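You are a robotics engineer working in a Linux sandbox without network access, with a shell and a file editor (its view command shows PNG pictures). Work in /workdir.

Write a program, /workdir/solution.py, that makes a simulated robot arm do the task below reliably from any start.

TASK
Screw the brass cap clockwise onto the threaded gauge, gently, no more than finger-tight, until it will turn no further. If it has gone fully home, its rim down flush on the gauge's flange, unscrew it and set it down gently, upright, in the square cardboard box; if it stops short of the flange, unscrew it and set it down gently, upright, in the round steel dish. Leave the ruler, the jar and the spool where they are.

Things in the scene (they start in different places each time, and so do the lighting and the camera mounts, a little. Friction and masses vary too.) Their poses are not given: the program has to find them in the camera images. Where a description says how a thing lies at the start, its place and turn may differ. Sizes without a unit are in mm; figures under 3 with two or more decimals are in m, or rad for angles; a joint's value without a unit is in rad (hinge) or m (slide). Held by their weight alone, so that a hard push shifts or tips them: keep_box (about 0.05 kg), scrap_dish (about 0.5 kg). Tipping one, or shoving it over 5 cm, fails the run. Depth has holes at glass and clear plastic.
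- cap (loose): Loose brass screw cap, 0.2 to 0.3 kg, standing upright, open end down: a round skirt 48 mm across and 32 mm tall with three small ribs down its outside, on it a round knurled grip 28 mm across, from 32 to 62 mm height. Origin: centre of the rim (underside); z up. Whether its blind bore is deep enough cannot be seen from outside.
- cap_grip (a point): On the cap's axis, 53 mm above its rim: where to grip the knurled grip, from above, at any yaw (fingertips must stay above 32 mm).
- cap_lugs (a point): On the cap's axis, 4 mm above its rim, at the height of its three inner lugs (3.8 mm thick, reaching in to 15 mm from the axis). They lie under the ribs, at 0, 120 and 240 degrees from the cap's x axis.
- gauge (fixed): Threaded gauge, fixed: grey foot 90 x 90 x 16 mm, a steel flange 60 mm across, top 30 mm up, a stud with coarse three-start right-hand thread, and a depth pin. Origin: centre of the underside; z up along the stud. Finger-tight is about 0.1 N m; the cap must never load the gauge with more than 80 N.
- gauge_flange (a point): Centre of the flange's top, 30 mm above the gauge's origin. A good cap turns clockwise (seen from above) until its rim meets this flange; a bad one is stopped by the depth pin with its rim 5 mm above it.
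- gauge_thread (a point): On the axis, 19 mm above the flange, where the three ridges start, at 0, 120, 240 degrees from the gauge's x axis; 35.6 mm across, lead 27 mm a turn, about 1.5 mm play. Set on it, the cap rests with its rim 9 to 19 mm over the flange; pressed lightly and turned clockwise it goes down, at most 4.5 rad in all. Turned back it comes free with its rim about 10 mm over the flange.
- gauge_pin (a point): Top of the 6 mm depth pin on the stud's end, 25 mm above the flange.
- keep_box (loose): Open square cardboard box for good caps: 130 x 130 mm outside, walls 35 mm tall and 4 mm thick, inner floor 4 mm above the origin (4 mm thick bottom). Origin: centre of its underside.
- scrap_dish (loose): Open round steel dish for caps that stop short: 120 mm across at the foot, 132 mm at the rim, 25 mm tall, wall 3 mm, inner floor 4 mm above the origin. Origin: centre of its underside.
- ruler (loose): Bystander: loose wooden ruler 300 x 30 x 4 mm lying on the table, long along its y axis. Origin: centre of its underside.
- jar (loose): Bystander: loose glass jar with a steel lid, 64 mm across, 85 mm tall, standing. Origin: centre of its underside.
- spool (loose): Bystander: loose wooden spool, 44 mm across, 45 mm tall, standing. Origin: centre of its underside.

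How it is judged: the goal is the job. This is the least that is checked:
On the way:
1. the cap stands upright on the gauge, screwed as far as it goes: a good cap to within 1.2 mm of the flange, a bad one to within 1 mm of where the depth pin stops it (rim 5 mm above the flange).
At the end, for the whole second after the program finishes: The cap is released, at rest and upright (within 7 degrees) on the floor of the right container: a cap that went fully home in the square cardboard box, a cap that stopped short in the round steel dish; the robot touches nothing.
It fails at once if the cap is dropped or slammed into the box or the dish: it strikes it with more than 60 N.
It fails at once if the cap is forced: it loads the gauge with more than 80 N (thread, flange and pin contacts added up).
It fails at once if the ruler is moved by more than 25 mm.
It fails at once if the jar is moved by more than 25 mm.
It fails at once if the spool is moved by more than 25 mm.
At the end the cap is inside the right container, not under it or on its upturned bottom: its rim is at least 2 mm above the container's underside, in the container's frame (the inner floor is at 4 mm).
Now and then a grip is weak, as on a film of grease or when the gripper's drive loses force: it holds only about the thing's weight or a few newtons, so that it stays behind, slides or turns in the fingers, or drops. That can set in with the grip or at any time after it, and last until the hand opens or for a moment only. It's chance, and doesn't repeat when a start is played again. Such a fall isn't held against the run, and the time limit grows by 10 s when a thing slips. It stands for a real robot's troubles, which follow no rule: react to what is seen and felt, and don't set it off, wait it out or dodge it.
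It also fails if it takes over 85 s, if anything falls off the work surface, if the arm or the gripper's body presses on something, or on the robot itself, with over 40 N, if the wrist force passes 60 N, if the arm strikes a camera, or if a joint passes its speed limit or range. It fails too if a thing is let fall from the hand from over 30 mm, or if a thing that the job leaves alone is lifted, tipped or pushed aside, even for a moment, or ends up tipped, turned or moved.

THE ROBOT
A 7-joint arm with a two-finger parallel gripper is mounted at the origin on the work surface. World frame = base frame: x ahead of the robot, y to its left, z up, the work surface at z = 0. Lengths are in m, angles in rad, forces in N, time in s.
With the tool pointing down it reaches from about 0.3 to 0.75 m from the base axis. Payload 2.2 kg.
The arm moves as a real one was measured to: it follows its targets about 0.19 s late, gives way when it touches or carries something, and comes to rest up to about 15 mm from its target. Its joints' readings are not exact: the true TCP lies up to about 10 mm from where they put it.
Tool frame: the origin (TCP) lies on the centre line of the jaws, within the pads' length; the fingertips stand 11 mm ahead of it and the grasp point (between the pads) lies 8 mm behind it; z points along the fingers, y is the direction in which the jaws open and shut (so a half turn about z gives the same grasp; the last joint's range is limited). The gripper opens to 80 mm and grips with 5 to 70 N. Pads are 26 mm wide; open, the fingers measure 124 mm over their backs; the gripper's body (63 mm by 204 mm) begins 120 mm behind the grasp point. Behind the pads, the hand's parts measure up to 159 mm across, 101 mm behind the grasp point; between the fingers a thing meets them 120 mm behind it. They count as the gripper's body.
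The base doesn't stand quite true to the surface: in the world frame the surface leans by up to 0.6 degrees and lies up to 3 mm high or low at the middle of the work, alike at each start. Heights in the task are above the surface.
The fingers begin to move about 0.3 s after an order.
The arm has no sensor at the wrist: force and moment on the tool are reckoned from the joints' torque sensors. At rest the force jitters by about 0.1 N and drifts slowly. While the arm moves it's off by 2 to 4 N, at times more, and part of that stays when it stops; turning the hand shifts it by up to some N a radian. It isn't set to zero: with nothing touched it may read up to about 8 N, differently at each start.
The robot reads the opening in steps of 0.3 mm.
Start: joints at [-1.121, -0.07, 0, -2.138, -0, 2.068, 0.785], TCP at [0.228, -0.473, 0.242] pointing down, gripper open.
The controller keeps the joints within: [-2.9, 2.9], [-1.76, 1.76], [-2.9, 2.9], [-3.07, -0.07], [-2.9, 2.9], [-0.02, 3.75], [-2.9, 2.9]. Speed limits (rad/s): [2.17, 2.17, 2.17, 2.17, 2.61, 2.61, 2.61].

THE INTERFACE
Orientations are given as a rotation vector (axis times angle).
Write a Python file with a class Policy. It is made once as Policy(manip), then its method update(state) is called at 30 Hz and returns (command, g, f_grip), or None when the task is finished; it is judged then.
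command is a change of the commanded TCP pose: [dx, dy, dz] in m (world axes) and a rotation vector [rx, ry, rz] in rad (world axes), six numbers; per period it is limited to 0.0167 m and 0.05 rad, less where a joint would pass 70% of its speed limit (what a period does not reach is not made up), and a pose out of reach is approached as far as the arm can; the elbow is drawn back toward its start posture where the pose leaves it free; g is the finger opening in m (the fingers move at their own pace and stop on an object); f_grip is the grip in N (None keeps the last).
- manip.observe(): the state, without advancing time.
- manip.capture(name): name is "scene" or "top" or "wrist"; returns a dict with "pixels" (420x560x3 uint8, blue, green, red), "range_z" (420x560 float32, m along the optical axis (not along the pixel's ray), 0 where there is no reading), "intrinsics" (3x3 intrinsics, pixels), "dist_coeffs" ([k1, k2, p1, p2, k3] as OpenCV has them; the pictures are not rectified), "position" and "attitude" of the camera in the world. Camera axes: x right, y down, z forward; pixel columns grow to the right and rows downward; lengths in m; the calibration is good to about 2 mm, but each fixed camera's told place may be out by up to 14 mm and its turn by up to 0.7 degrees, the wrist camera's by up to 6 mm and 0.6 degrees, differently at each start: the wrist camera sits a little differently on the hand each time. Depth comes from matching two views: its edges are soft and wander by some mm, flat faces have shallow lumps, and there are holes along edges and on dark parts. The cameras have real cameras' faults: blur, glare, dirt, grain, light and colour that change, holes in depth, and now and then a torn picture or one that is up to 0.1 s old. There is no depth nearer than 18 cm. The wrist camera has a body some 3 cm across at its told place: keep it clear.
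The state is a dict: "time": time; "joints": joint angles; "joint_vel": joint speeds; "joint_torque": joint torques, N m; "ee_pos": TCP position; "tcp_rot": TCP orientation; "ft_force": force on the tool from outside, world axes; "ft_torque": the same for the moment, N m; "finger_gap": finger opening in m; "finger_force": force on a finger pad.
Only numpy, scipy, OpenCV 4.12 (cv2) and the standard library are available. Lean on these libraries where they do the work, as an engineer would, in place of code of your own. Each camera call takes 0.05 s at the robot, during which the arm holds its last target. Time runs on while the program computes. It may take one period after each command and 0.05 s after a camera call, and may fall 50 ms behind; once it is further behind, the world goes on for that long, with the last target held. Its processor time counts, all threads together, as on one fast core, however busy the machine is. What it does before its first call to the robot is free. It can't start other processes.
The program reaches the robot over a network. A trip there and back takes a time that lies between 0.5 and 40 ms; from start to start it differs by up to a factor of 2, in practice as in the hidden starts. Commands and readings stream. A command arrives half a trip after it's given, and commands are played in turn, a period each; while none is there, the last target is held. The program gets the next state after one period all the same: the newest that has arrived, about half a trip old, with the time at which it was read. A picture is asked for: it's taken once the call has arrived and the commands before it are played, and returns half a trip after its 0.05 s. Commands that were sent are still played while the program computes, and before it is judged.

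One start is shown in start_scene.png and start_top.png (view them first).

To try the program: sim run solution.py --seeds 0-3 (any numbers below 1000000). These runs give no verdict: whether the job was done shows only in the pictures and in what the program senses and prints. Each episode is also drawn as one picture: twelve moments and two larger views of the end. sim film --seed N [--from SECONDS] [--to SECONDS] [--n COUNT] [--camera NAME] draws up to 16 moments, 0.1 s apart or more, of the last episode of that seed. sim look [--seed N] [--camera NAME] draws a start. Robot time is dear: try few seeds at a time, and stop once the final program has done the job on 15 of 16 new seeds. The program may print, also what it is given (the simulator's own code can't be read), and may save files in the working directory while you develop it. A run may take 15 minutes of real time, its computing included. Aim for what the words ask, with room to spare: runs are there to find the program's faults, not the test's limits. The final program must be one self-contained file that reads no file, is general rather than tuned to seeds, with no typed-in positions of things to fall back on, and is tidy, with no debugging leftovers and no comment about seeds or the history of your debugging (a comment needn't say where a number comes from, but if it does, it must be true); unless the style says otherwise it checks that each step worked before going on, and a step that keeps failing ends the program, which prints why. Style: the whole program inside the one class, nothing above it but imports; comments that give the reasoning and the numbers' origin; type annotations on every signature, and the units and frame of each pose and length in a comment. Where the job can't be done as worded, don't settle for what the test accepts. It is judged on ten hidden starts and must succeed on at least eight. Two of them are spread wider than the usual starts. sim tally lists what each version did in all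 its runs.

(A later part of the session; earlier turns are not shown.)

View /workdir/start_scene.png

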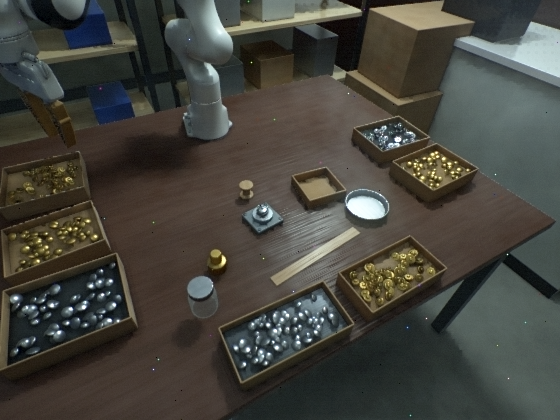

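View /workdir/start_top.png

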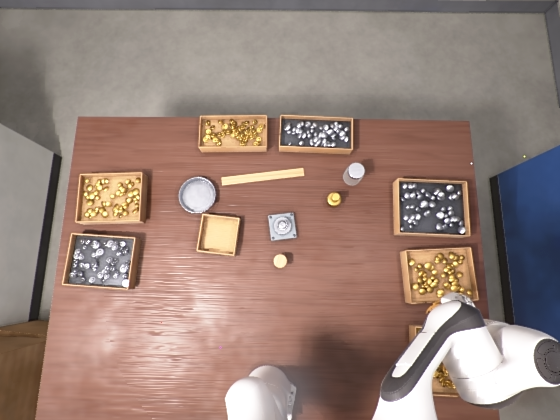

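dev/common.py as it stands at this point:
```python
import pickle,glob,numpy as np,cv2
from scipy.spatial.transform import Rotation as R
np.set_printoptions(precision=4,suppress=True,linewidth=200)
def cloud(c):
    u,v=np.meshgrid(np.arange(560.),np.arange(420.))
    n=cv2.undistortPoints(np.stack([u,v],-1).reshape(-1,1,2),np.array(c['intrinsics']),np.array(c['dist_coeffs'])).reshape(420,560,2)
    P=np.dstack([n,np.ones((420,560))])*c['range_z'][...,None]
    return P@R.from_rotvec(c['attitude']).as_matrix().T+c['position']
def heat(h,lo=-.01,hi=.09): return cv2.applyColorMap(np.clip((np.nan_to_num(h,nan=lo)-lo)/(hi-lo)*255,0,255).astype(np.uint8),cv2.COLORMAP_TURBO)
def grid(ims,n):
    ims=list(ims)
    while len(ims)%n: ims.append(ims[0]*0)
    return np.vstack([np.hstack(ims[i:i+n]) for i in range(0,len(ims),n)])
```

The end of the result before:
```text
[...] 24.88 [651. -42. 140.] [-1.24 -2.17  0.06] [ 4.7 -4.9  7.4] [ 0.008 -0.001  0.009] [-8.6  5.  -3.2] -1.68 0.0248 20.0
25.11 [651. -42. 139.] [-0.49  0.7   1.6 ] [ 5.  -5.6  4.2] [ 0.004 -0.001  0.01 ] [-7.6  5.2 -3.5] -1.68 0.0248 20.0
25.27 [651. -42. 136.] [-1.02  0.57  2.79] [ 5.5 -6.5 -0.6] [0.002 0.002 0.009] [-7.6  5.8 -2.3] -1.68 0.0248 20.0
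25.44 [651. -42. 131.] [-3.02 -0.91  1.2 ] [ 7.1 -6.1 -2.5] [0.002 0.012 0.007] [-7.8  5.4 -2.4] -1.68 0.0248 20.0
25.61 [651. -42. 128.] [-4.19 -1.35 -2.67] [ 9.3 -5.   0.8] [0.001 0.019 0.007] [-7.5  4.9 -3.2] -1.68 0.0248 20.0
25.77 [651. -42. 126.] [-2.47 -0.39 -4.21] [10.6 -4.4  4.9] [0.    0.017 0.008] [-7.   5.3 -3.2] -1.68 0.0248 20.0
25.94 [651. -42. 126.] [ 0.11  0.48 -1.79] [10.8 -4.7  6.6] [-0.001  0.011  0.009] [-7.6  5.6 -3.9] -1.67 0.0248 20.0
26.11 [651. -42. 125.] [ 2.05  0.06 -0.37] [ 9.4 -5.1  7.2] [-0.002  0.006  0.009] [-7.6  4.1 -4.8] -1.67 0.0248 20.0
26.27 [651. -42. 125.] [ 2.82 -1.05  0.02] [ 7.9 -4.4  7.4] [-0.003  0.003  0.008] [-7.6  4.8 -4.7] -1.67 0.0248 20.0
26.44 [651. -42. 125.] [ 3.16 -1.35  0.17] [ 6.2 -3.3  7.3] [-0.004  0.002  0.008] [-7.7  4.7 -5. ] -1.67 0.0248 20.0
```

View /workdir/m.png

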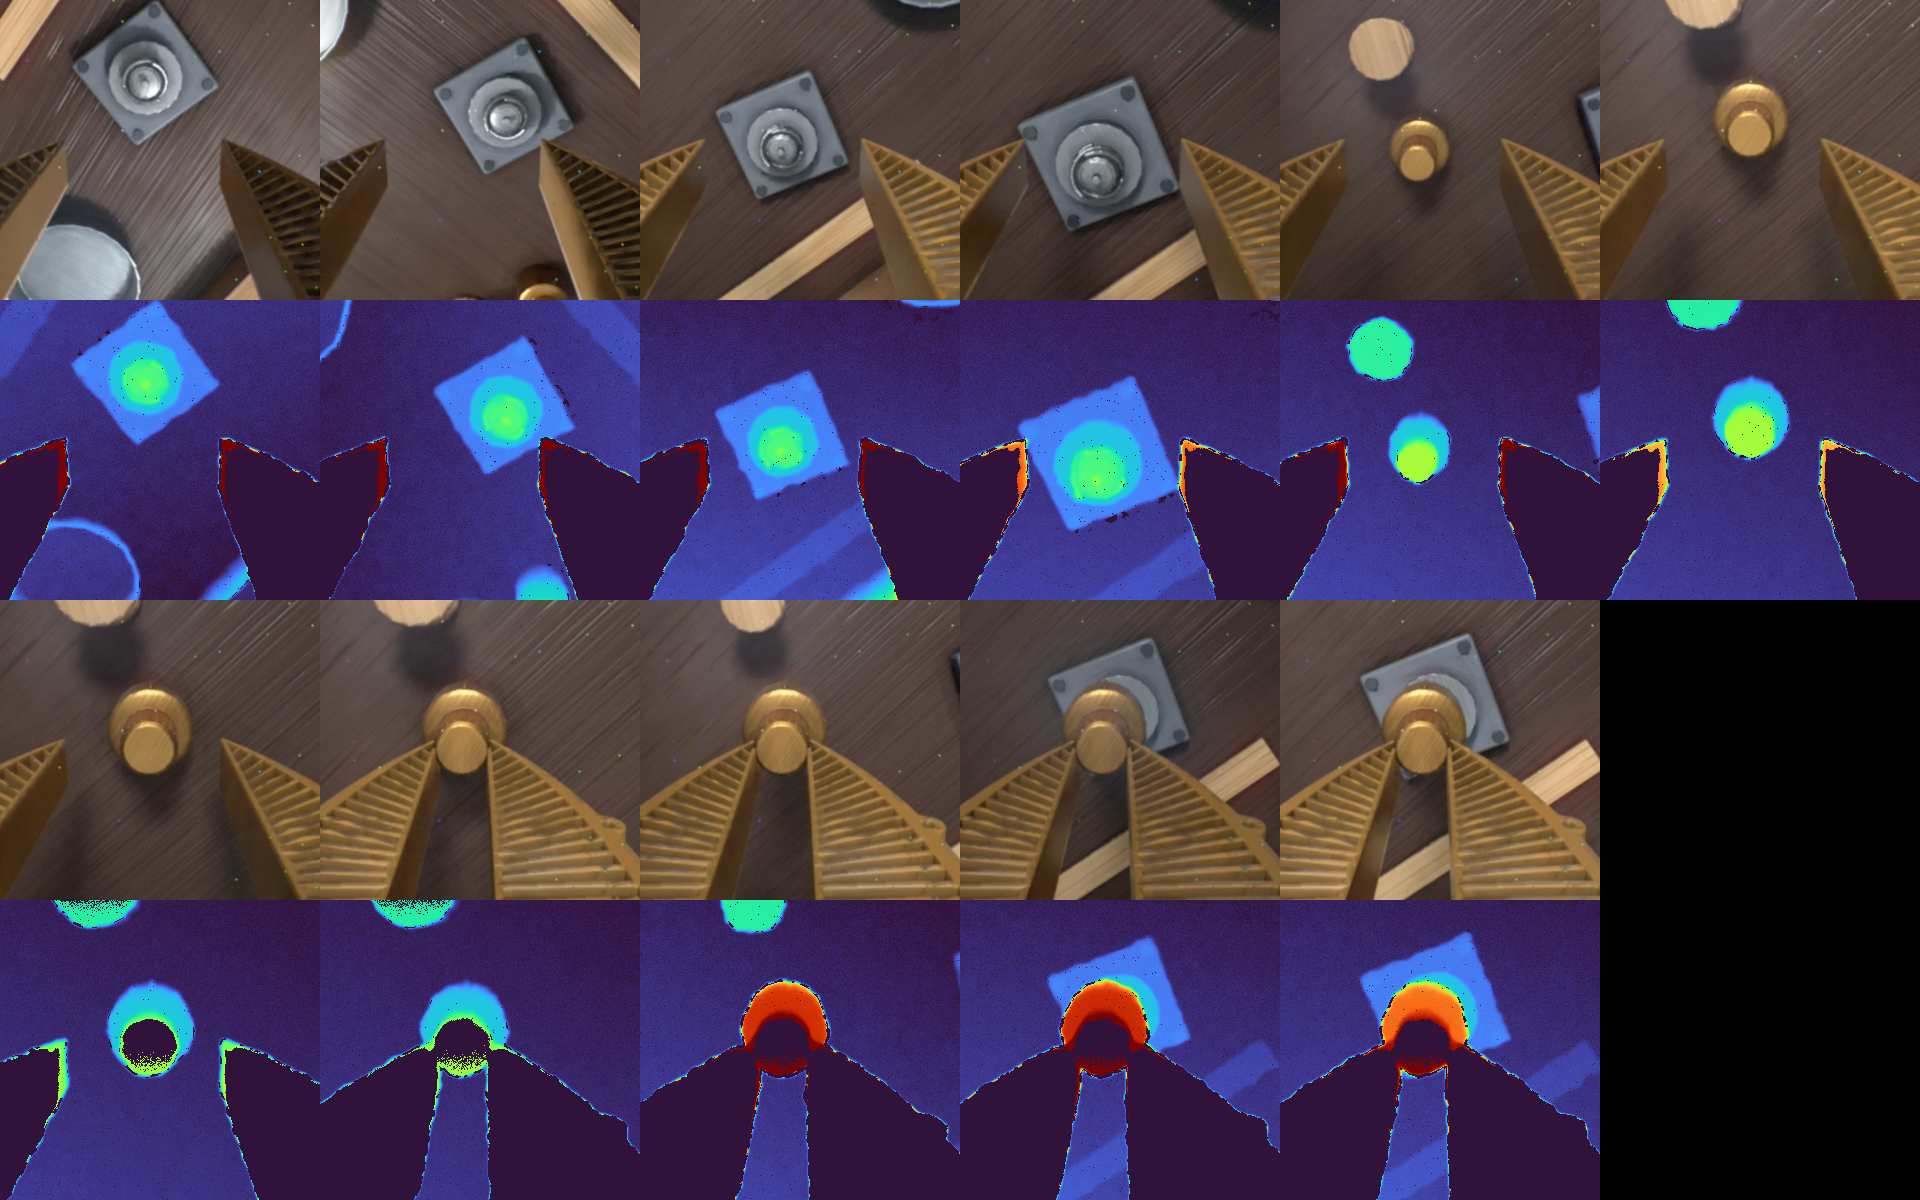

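```bash
cd /workdir; cat > dev/v4.py <<'E'
from common import *
log,caps=pickle.load(open('data/ex_2.pkl','rb'))
ims=[cv2.resize(caps[i]['pixels'][a:a+180,b:b+180],None,fx=3.5,fy=3.5,interpolation=cv2.INTER_CUBIC) for i,a,b in[(2,90,180),(5,165,170),(7,140,180),(8,150,180),(10,150,180),(12,120,160)]]
cv2.imwrite('m.png',grid(ims,3))
ims=[]
for c in caps[1:]:
    P=cloud(c); ok=c['range_z']>0; S=P[ok][::7]; A=np.c_[S[:,:2]-c['position'][:2],np.ones(len(S))]; co=np.array([0,0,np.median(S[:,2])])
    for tol in (.01,.005,.003,.002,.0015):
        k=np.abs(A@co-S[:,2])<tol; co=np.linalg.lstsq(A[k],S[k,2],rcond=None)[0]
    h=P[...,2]-(P[...,:2]-c['position'][:2])@co[:2]-co[2]
    print(c['tag'],co,np.std((A@co-S[:,2])[k]),c['st']['ee_pos'],c['st']['joints'][6].round(2),[round(float(np.median(h[ok&(abs(h-z)<.003)])),4) for z in(.016,.031,.05,.062) if (ok&(abs(h-z)<.003)).sum()>200])
    ims.append(heat(np.where(ok,h,np.nan),-.003,.003))
cv2.imwrite('m2.png',grid([ims[i] for i in (0,1,2,3,4,6)],3))
E
python3 dev/v4.py
```

View /workdir/m.png

View /workdir/m2.png

```text
g [ 0.0162 -0.01    0.0057] 0.0006722790118669314 [ 0.639  -0.0146  0.1597] 1.83 [0.016, 0.0306, 0.0484, 0.0618]
g [ 0.0161 -0.01    0.0057] 0.000665004279651179 [ 0.639  -0.0141  0.1597] 1.83 [0.016, 0.0306, 0.0485, 0.0617]
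g [ 0.01   -0.015   0.0046] 0.0006631840622144826 [ 0.6392 -0.012   0.1591] 0.13 [0.016, 0.0305, 0.0484]
g [ 0.016  -0.0205  0.0026] 0.000667569349509992 [ 0.639  -0.0122  0.1593] -1.56 [0.016, 0.0307, 0.0484, 0.0617]
g [ 0.016  -0.019   0.0025] 0.0006425697840383136 [ 0.6407 -0.0131  0.0989] -1.58 [0.016, 0.0302, 0.0482]
c [ 0.0098 -0.0225  0.0021] 0.0006555867233231557 [ 0.5183 -0.1595  0.1404] -1.91 [0.0159, 0.0305, 0.0482, 0.0618]
c [ 0.0092 -0.0217  0.0019] 0.0006339645855493964 [ 0.5378 -0.1914  0.0893] -1.96 [0.016, 0.0306, 0.05, 0.0619]
c [ 0.0096 -0.021   0.0018] 0.0006228058519338623 [ 0.5393 -0.1926  0.0594] -1.96 [0.016, 0.0318, 0.0501, 0.0612]
h [ 0.0097 -0.021   0.0018] 0.00062440951023116 [ 0.5397 -0.1921  0.0594] -1.96 [0.016, 0.0317, 0.0502, 0.0614]
h [ 0.0091 -0.0233  0.0021] 0.0006574320011680663 [ 0.5357 -0.1907  0.1391] -1.96 [0.016, 0.03, 0.0481]
hg [ 0.0149 -0.0211  0.0026] 0.0006563679226046821 [ 0.6497 -0.0438  0.1404] -1.68 [0.016, 0.0307, 0.0486]
hg [ 0.015  -0.0207  0.0026] 0.0006554907241884718 [ 0.6543 -0.0427  0.1253] -1.67 [0.016, 0.0305, 0.0486]
```

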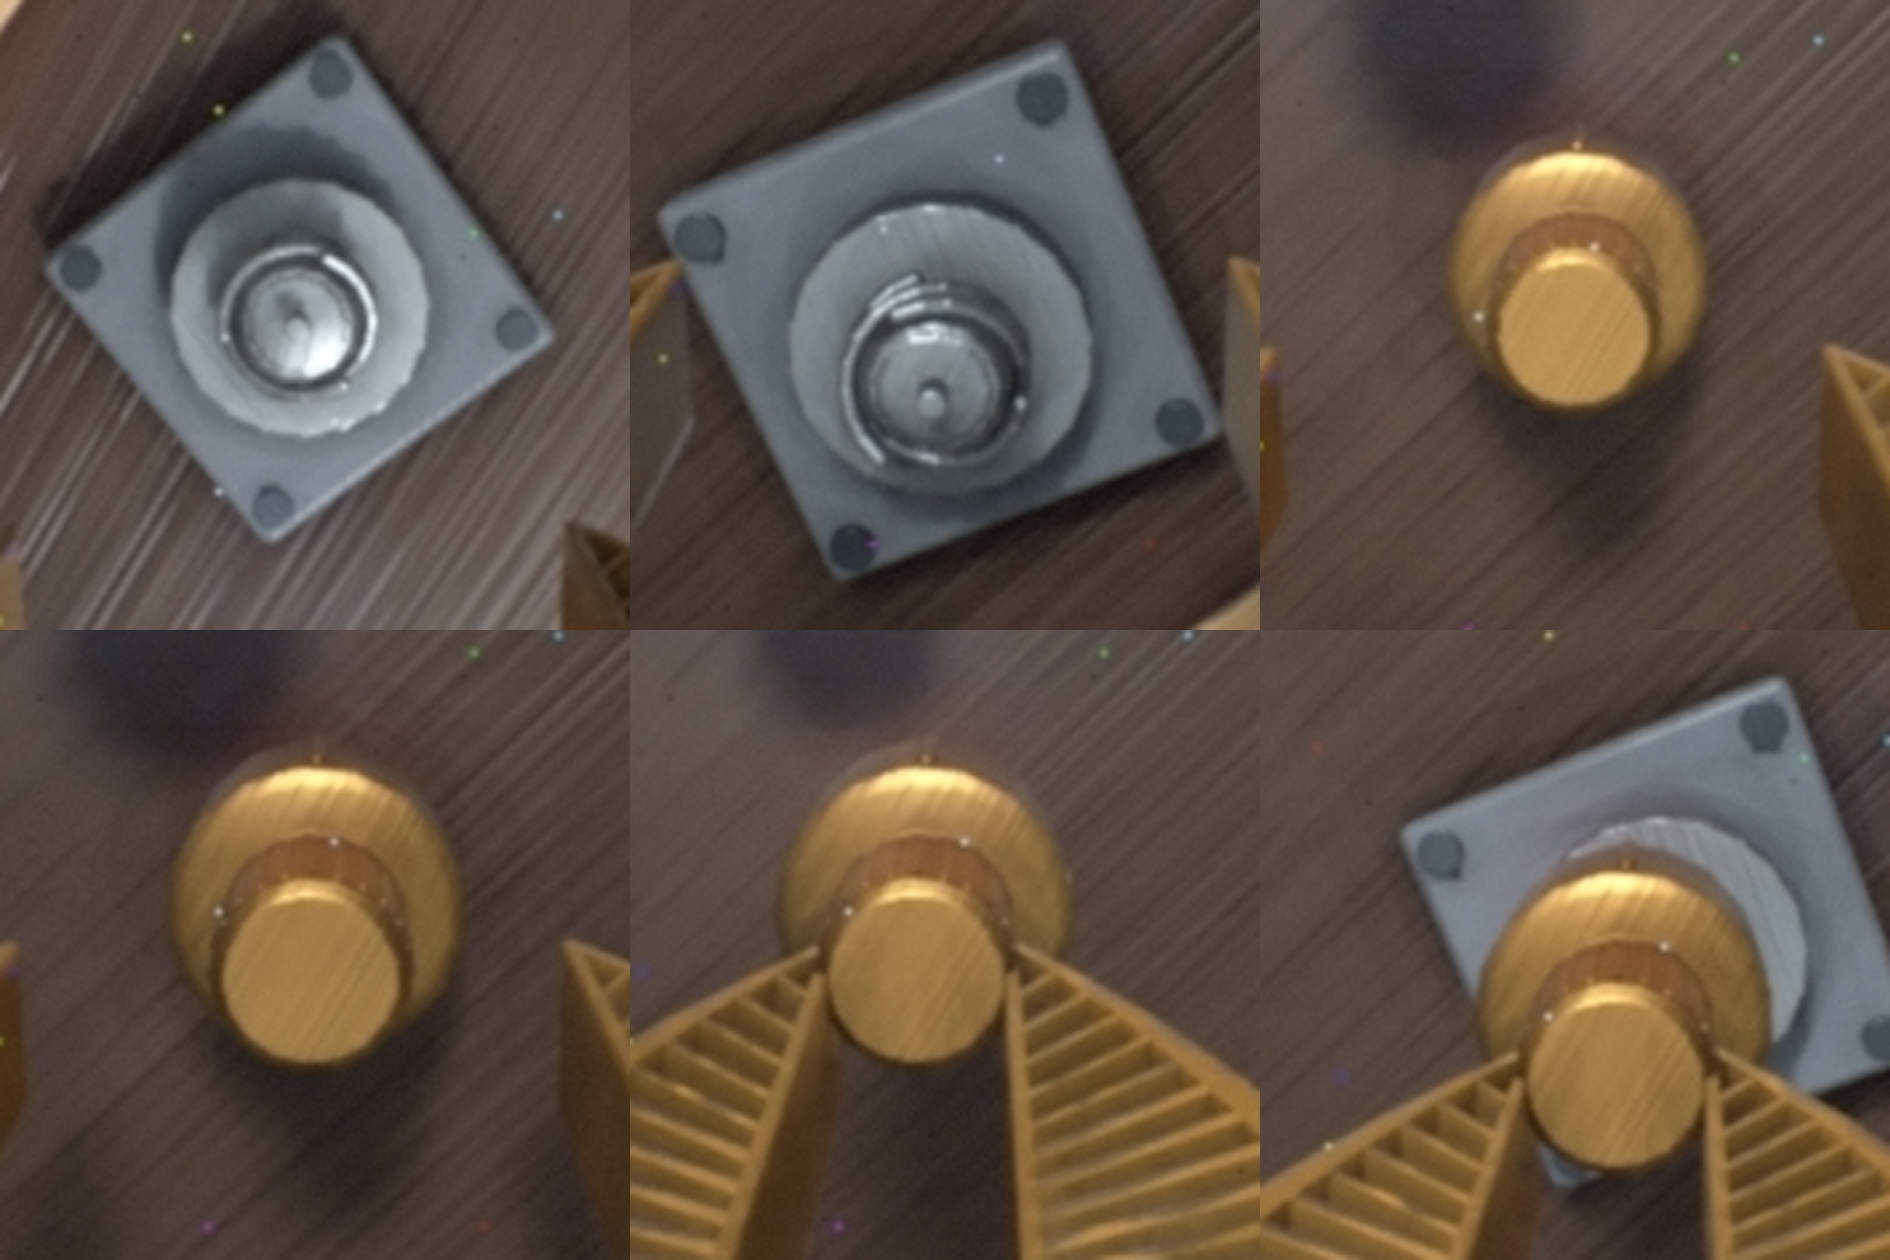

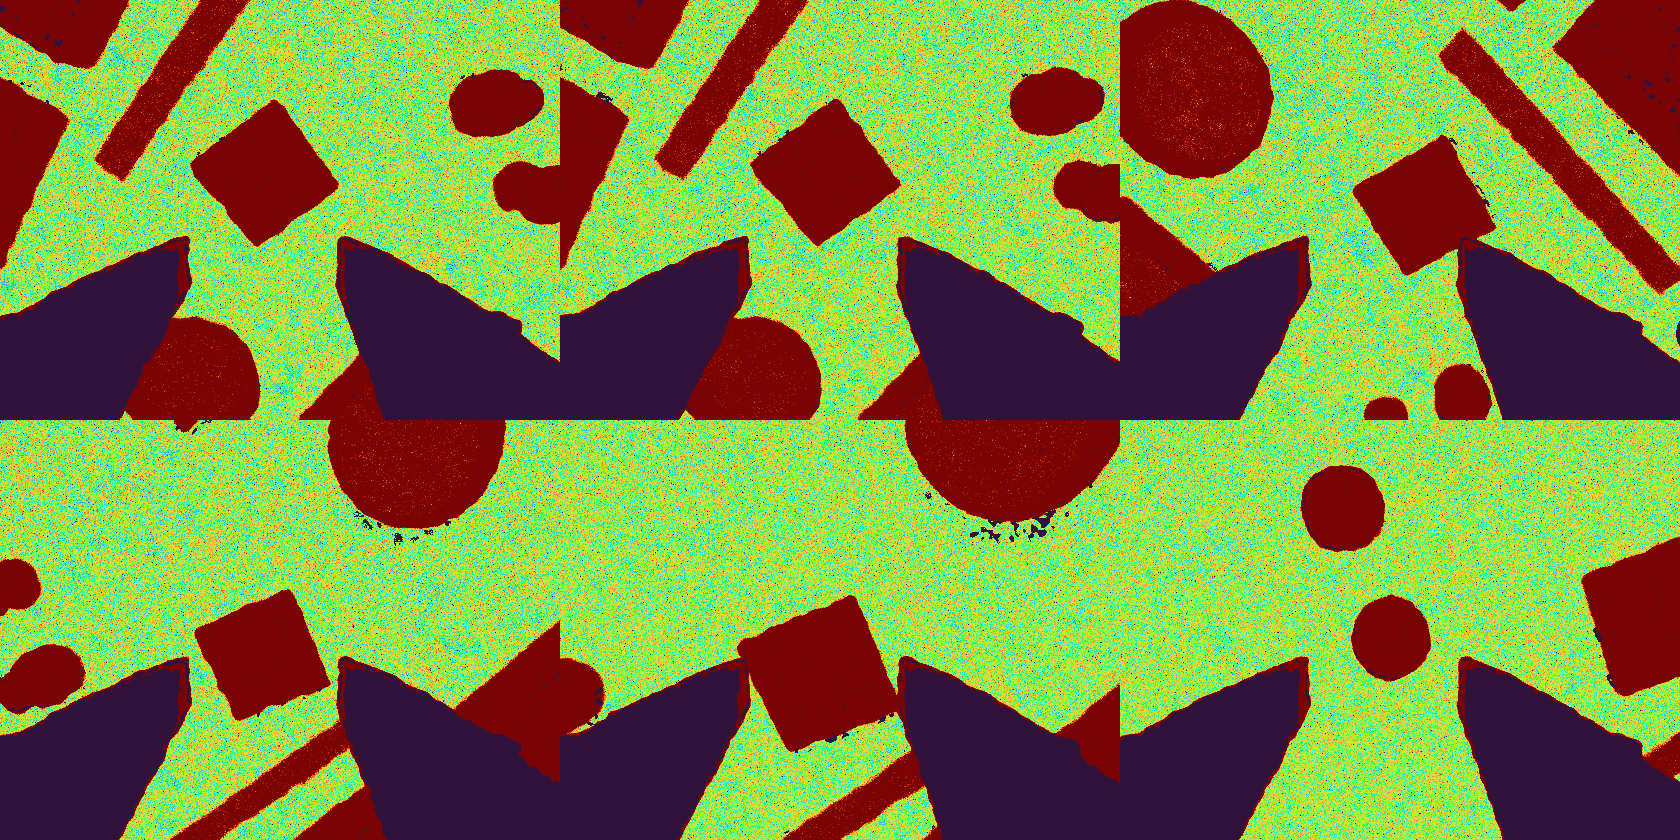

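```bash
cd /workdir; cat > dev/v5.py <<'E'
from common import *
from scipy.optimize import least_squares
from scipy import ndimage as ni
log,caps=pickle.load(open('data/ex_2.pkl','rb'))
def view(c):
    u,v=np.meshgrid(np.arange(560.),np.arange(420.))
    n=cv2.undistortPoints(np.stack([u,v],-1).reshape(-1,1,2),np.array(c['intrinsics']),np.array(c['dist_coeffs'])).reshape(420,560,2)
    rays=np.dstack([n,np.ones((420,560))]); z=cv2.medianBlur(c['range_z'],3); P=rays*z[...,None]; ok=z>0
    Rc=R.from_rotvec(c['attitude']); up=Rc.inv().apply([0,0,1]); S=P[ok][::7]; d=np.median(S@up)
    for tol in (.01,.005,.003,.002,.0015):
        k=np.abs(S@up-d)<tol; m=S[k].mean(0); w=np.linalg.eigh(np.cov(S[k].T))[1][:,0]; up=w*np.sign(w@up); d=m@up
    h=np.where(ok,P@up-d,np.nan); return rays,h,up,d
def cen(V,lev,top,seedh):
    rays,h,up,d=V; hf=h.copy(); bad=np.isnan(h); 
    lab,_=ni.label(h>lev); s=ni.binary_erosion(abs(h-seedh)<.004,iterations=5); s[:, :170]=0; s[:,380:]=0; s[:110]=0
    m=ni.binary_fill_holes(lab==np.bincount(lab[s]).argmax())
    r=rays[m]; t=(d+(lev+top)/2)/(r@up); w=t**3; p=(r*t[:,None]*w[:,None]).sum(0)/w.sum()
    return p-up*(lev+top)/2, np.sqrt(w.sum()/abs(d+(lev+top)/2)/378.3**2/np.pi)
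O=[]
for c in caps[1:8]:
    V=view(c)
    o=[cen(V,.023,.030,.049),cen(V,.040,.049,.049),cen(V,.008,.016,.049)] if c['tag']=='g' else [cen(V,.047,.062,.062),cen(V,.054,.062,.062),cen(V,.016,.032,.062)]
    print(c['tag'],[(a*1e3).round(2) for a,b in o],[round(b*1e3,1) for a,b in o]); O.append((c,o[0][0],V[2]))
def res(p):
    r=[]
    for c,b,up in O:
        Rc=R.from_rotvec(c['attitude']); w=Rc.apply(R.from_rotvec(p[3:6]).apply(b)+p[:3])+c['position']; n=Rc.apply(R.from_rotvec(p[3:6]).apply(up))
        r+=list(w-p[6:9] if c['tag']=='g' else w-p[11:14])
        if c['tag']=='g': r+=list((n[:2]-p[9:11])*.3)
    return np.r_[r,p[:3]*.01,p[3:6]*.01]
s=least_squares(res,np.zeros(14)); print(s.x); print((s.fun[:25].reshape(5,5)*1e3).round(2),s.fun[25:]*1e3)
E
python3 dev/v5.py
```

```text
g [array([-13.14, -31.49, 331.76]), array([-13.08, -31.33, 331.8 ]), array([-13.68, -31.64, 331.71])] [np.float64(29.9), np.float64(17.4), np.float64(50.6)]
g [array([-12.74, -32.11, 331.52]), array([-12.47, -32.43, 331.45]), array([-12.96, -32.41, 331.44])] [np.float64(29.8), np.float64(17.3), np.float64(50.6)]
g [array([ 20.93,  -4.53, 337.37]), array([ 20.2 ,  -4.79, 337.32]), array([ 20.19,  -4.5 , 337.39])] [np.float64(30.1), np.float64(17.6), np.float64(50.5)]
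g [array([-15.55,  21.32, 344.07]), array([-15.87,  20.57, 343.9 ]), array([-15.7 ,  21.09, 344.02])] [np.float64(29.9), np.float64(17.7), np.float64(50.9)]
g [array([-15.3 ,  31.49, 284.8 ]), array([-14.9 ,  31.14, 284.72]), array([-15.18,  31.97, 284.91])] [np.float64(30.3), np.float64(17.9), np.float64(52.9)]
c [array([-17.26,  24.87, 326.01]), array([-17.22,  24.32, 325.89]), array([-17.37,  25.95, 326.25])] [np.float64(15.3), np.float64(14.3), np.float64(25.8)]
c [array([ -6.97,  -0.1 , 268.34]), array([ -6.98,  -0.5 , 268.25]), array([ -6.76,   0.8 , 268.55])] [np.float64(15.1), np.float64(14.1), np.float64(25.1)]
[ 0.0025 -0.0178  0.064   0.0041  0.0053 -0.0082  0.6557 -0.0369 -0.0616 -0.0155  0.0148  0.5341 -0.1848 -0.0628]
[[ 0.09 -0.18  0.07 -0.07  0.07]
 [ 0.07  0.21  0.07 -0.04  0.05]
 [-0.11 -0.17  0.05  0.02  0.06]
 [ 0.44 -0.58  0.04  0.01  0.15]
 [-0.48  0.72 -0.23  0.08 -0.33]] [ 0.3259 -0.4679  0.4509 -0.3259  0.4679 -0.4509  0.0246 -0.1782  0.6397  0.0412  0.053  -0.0823]
```

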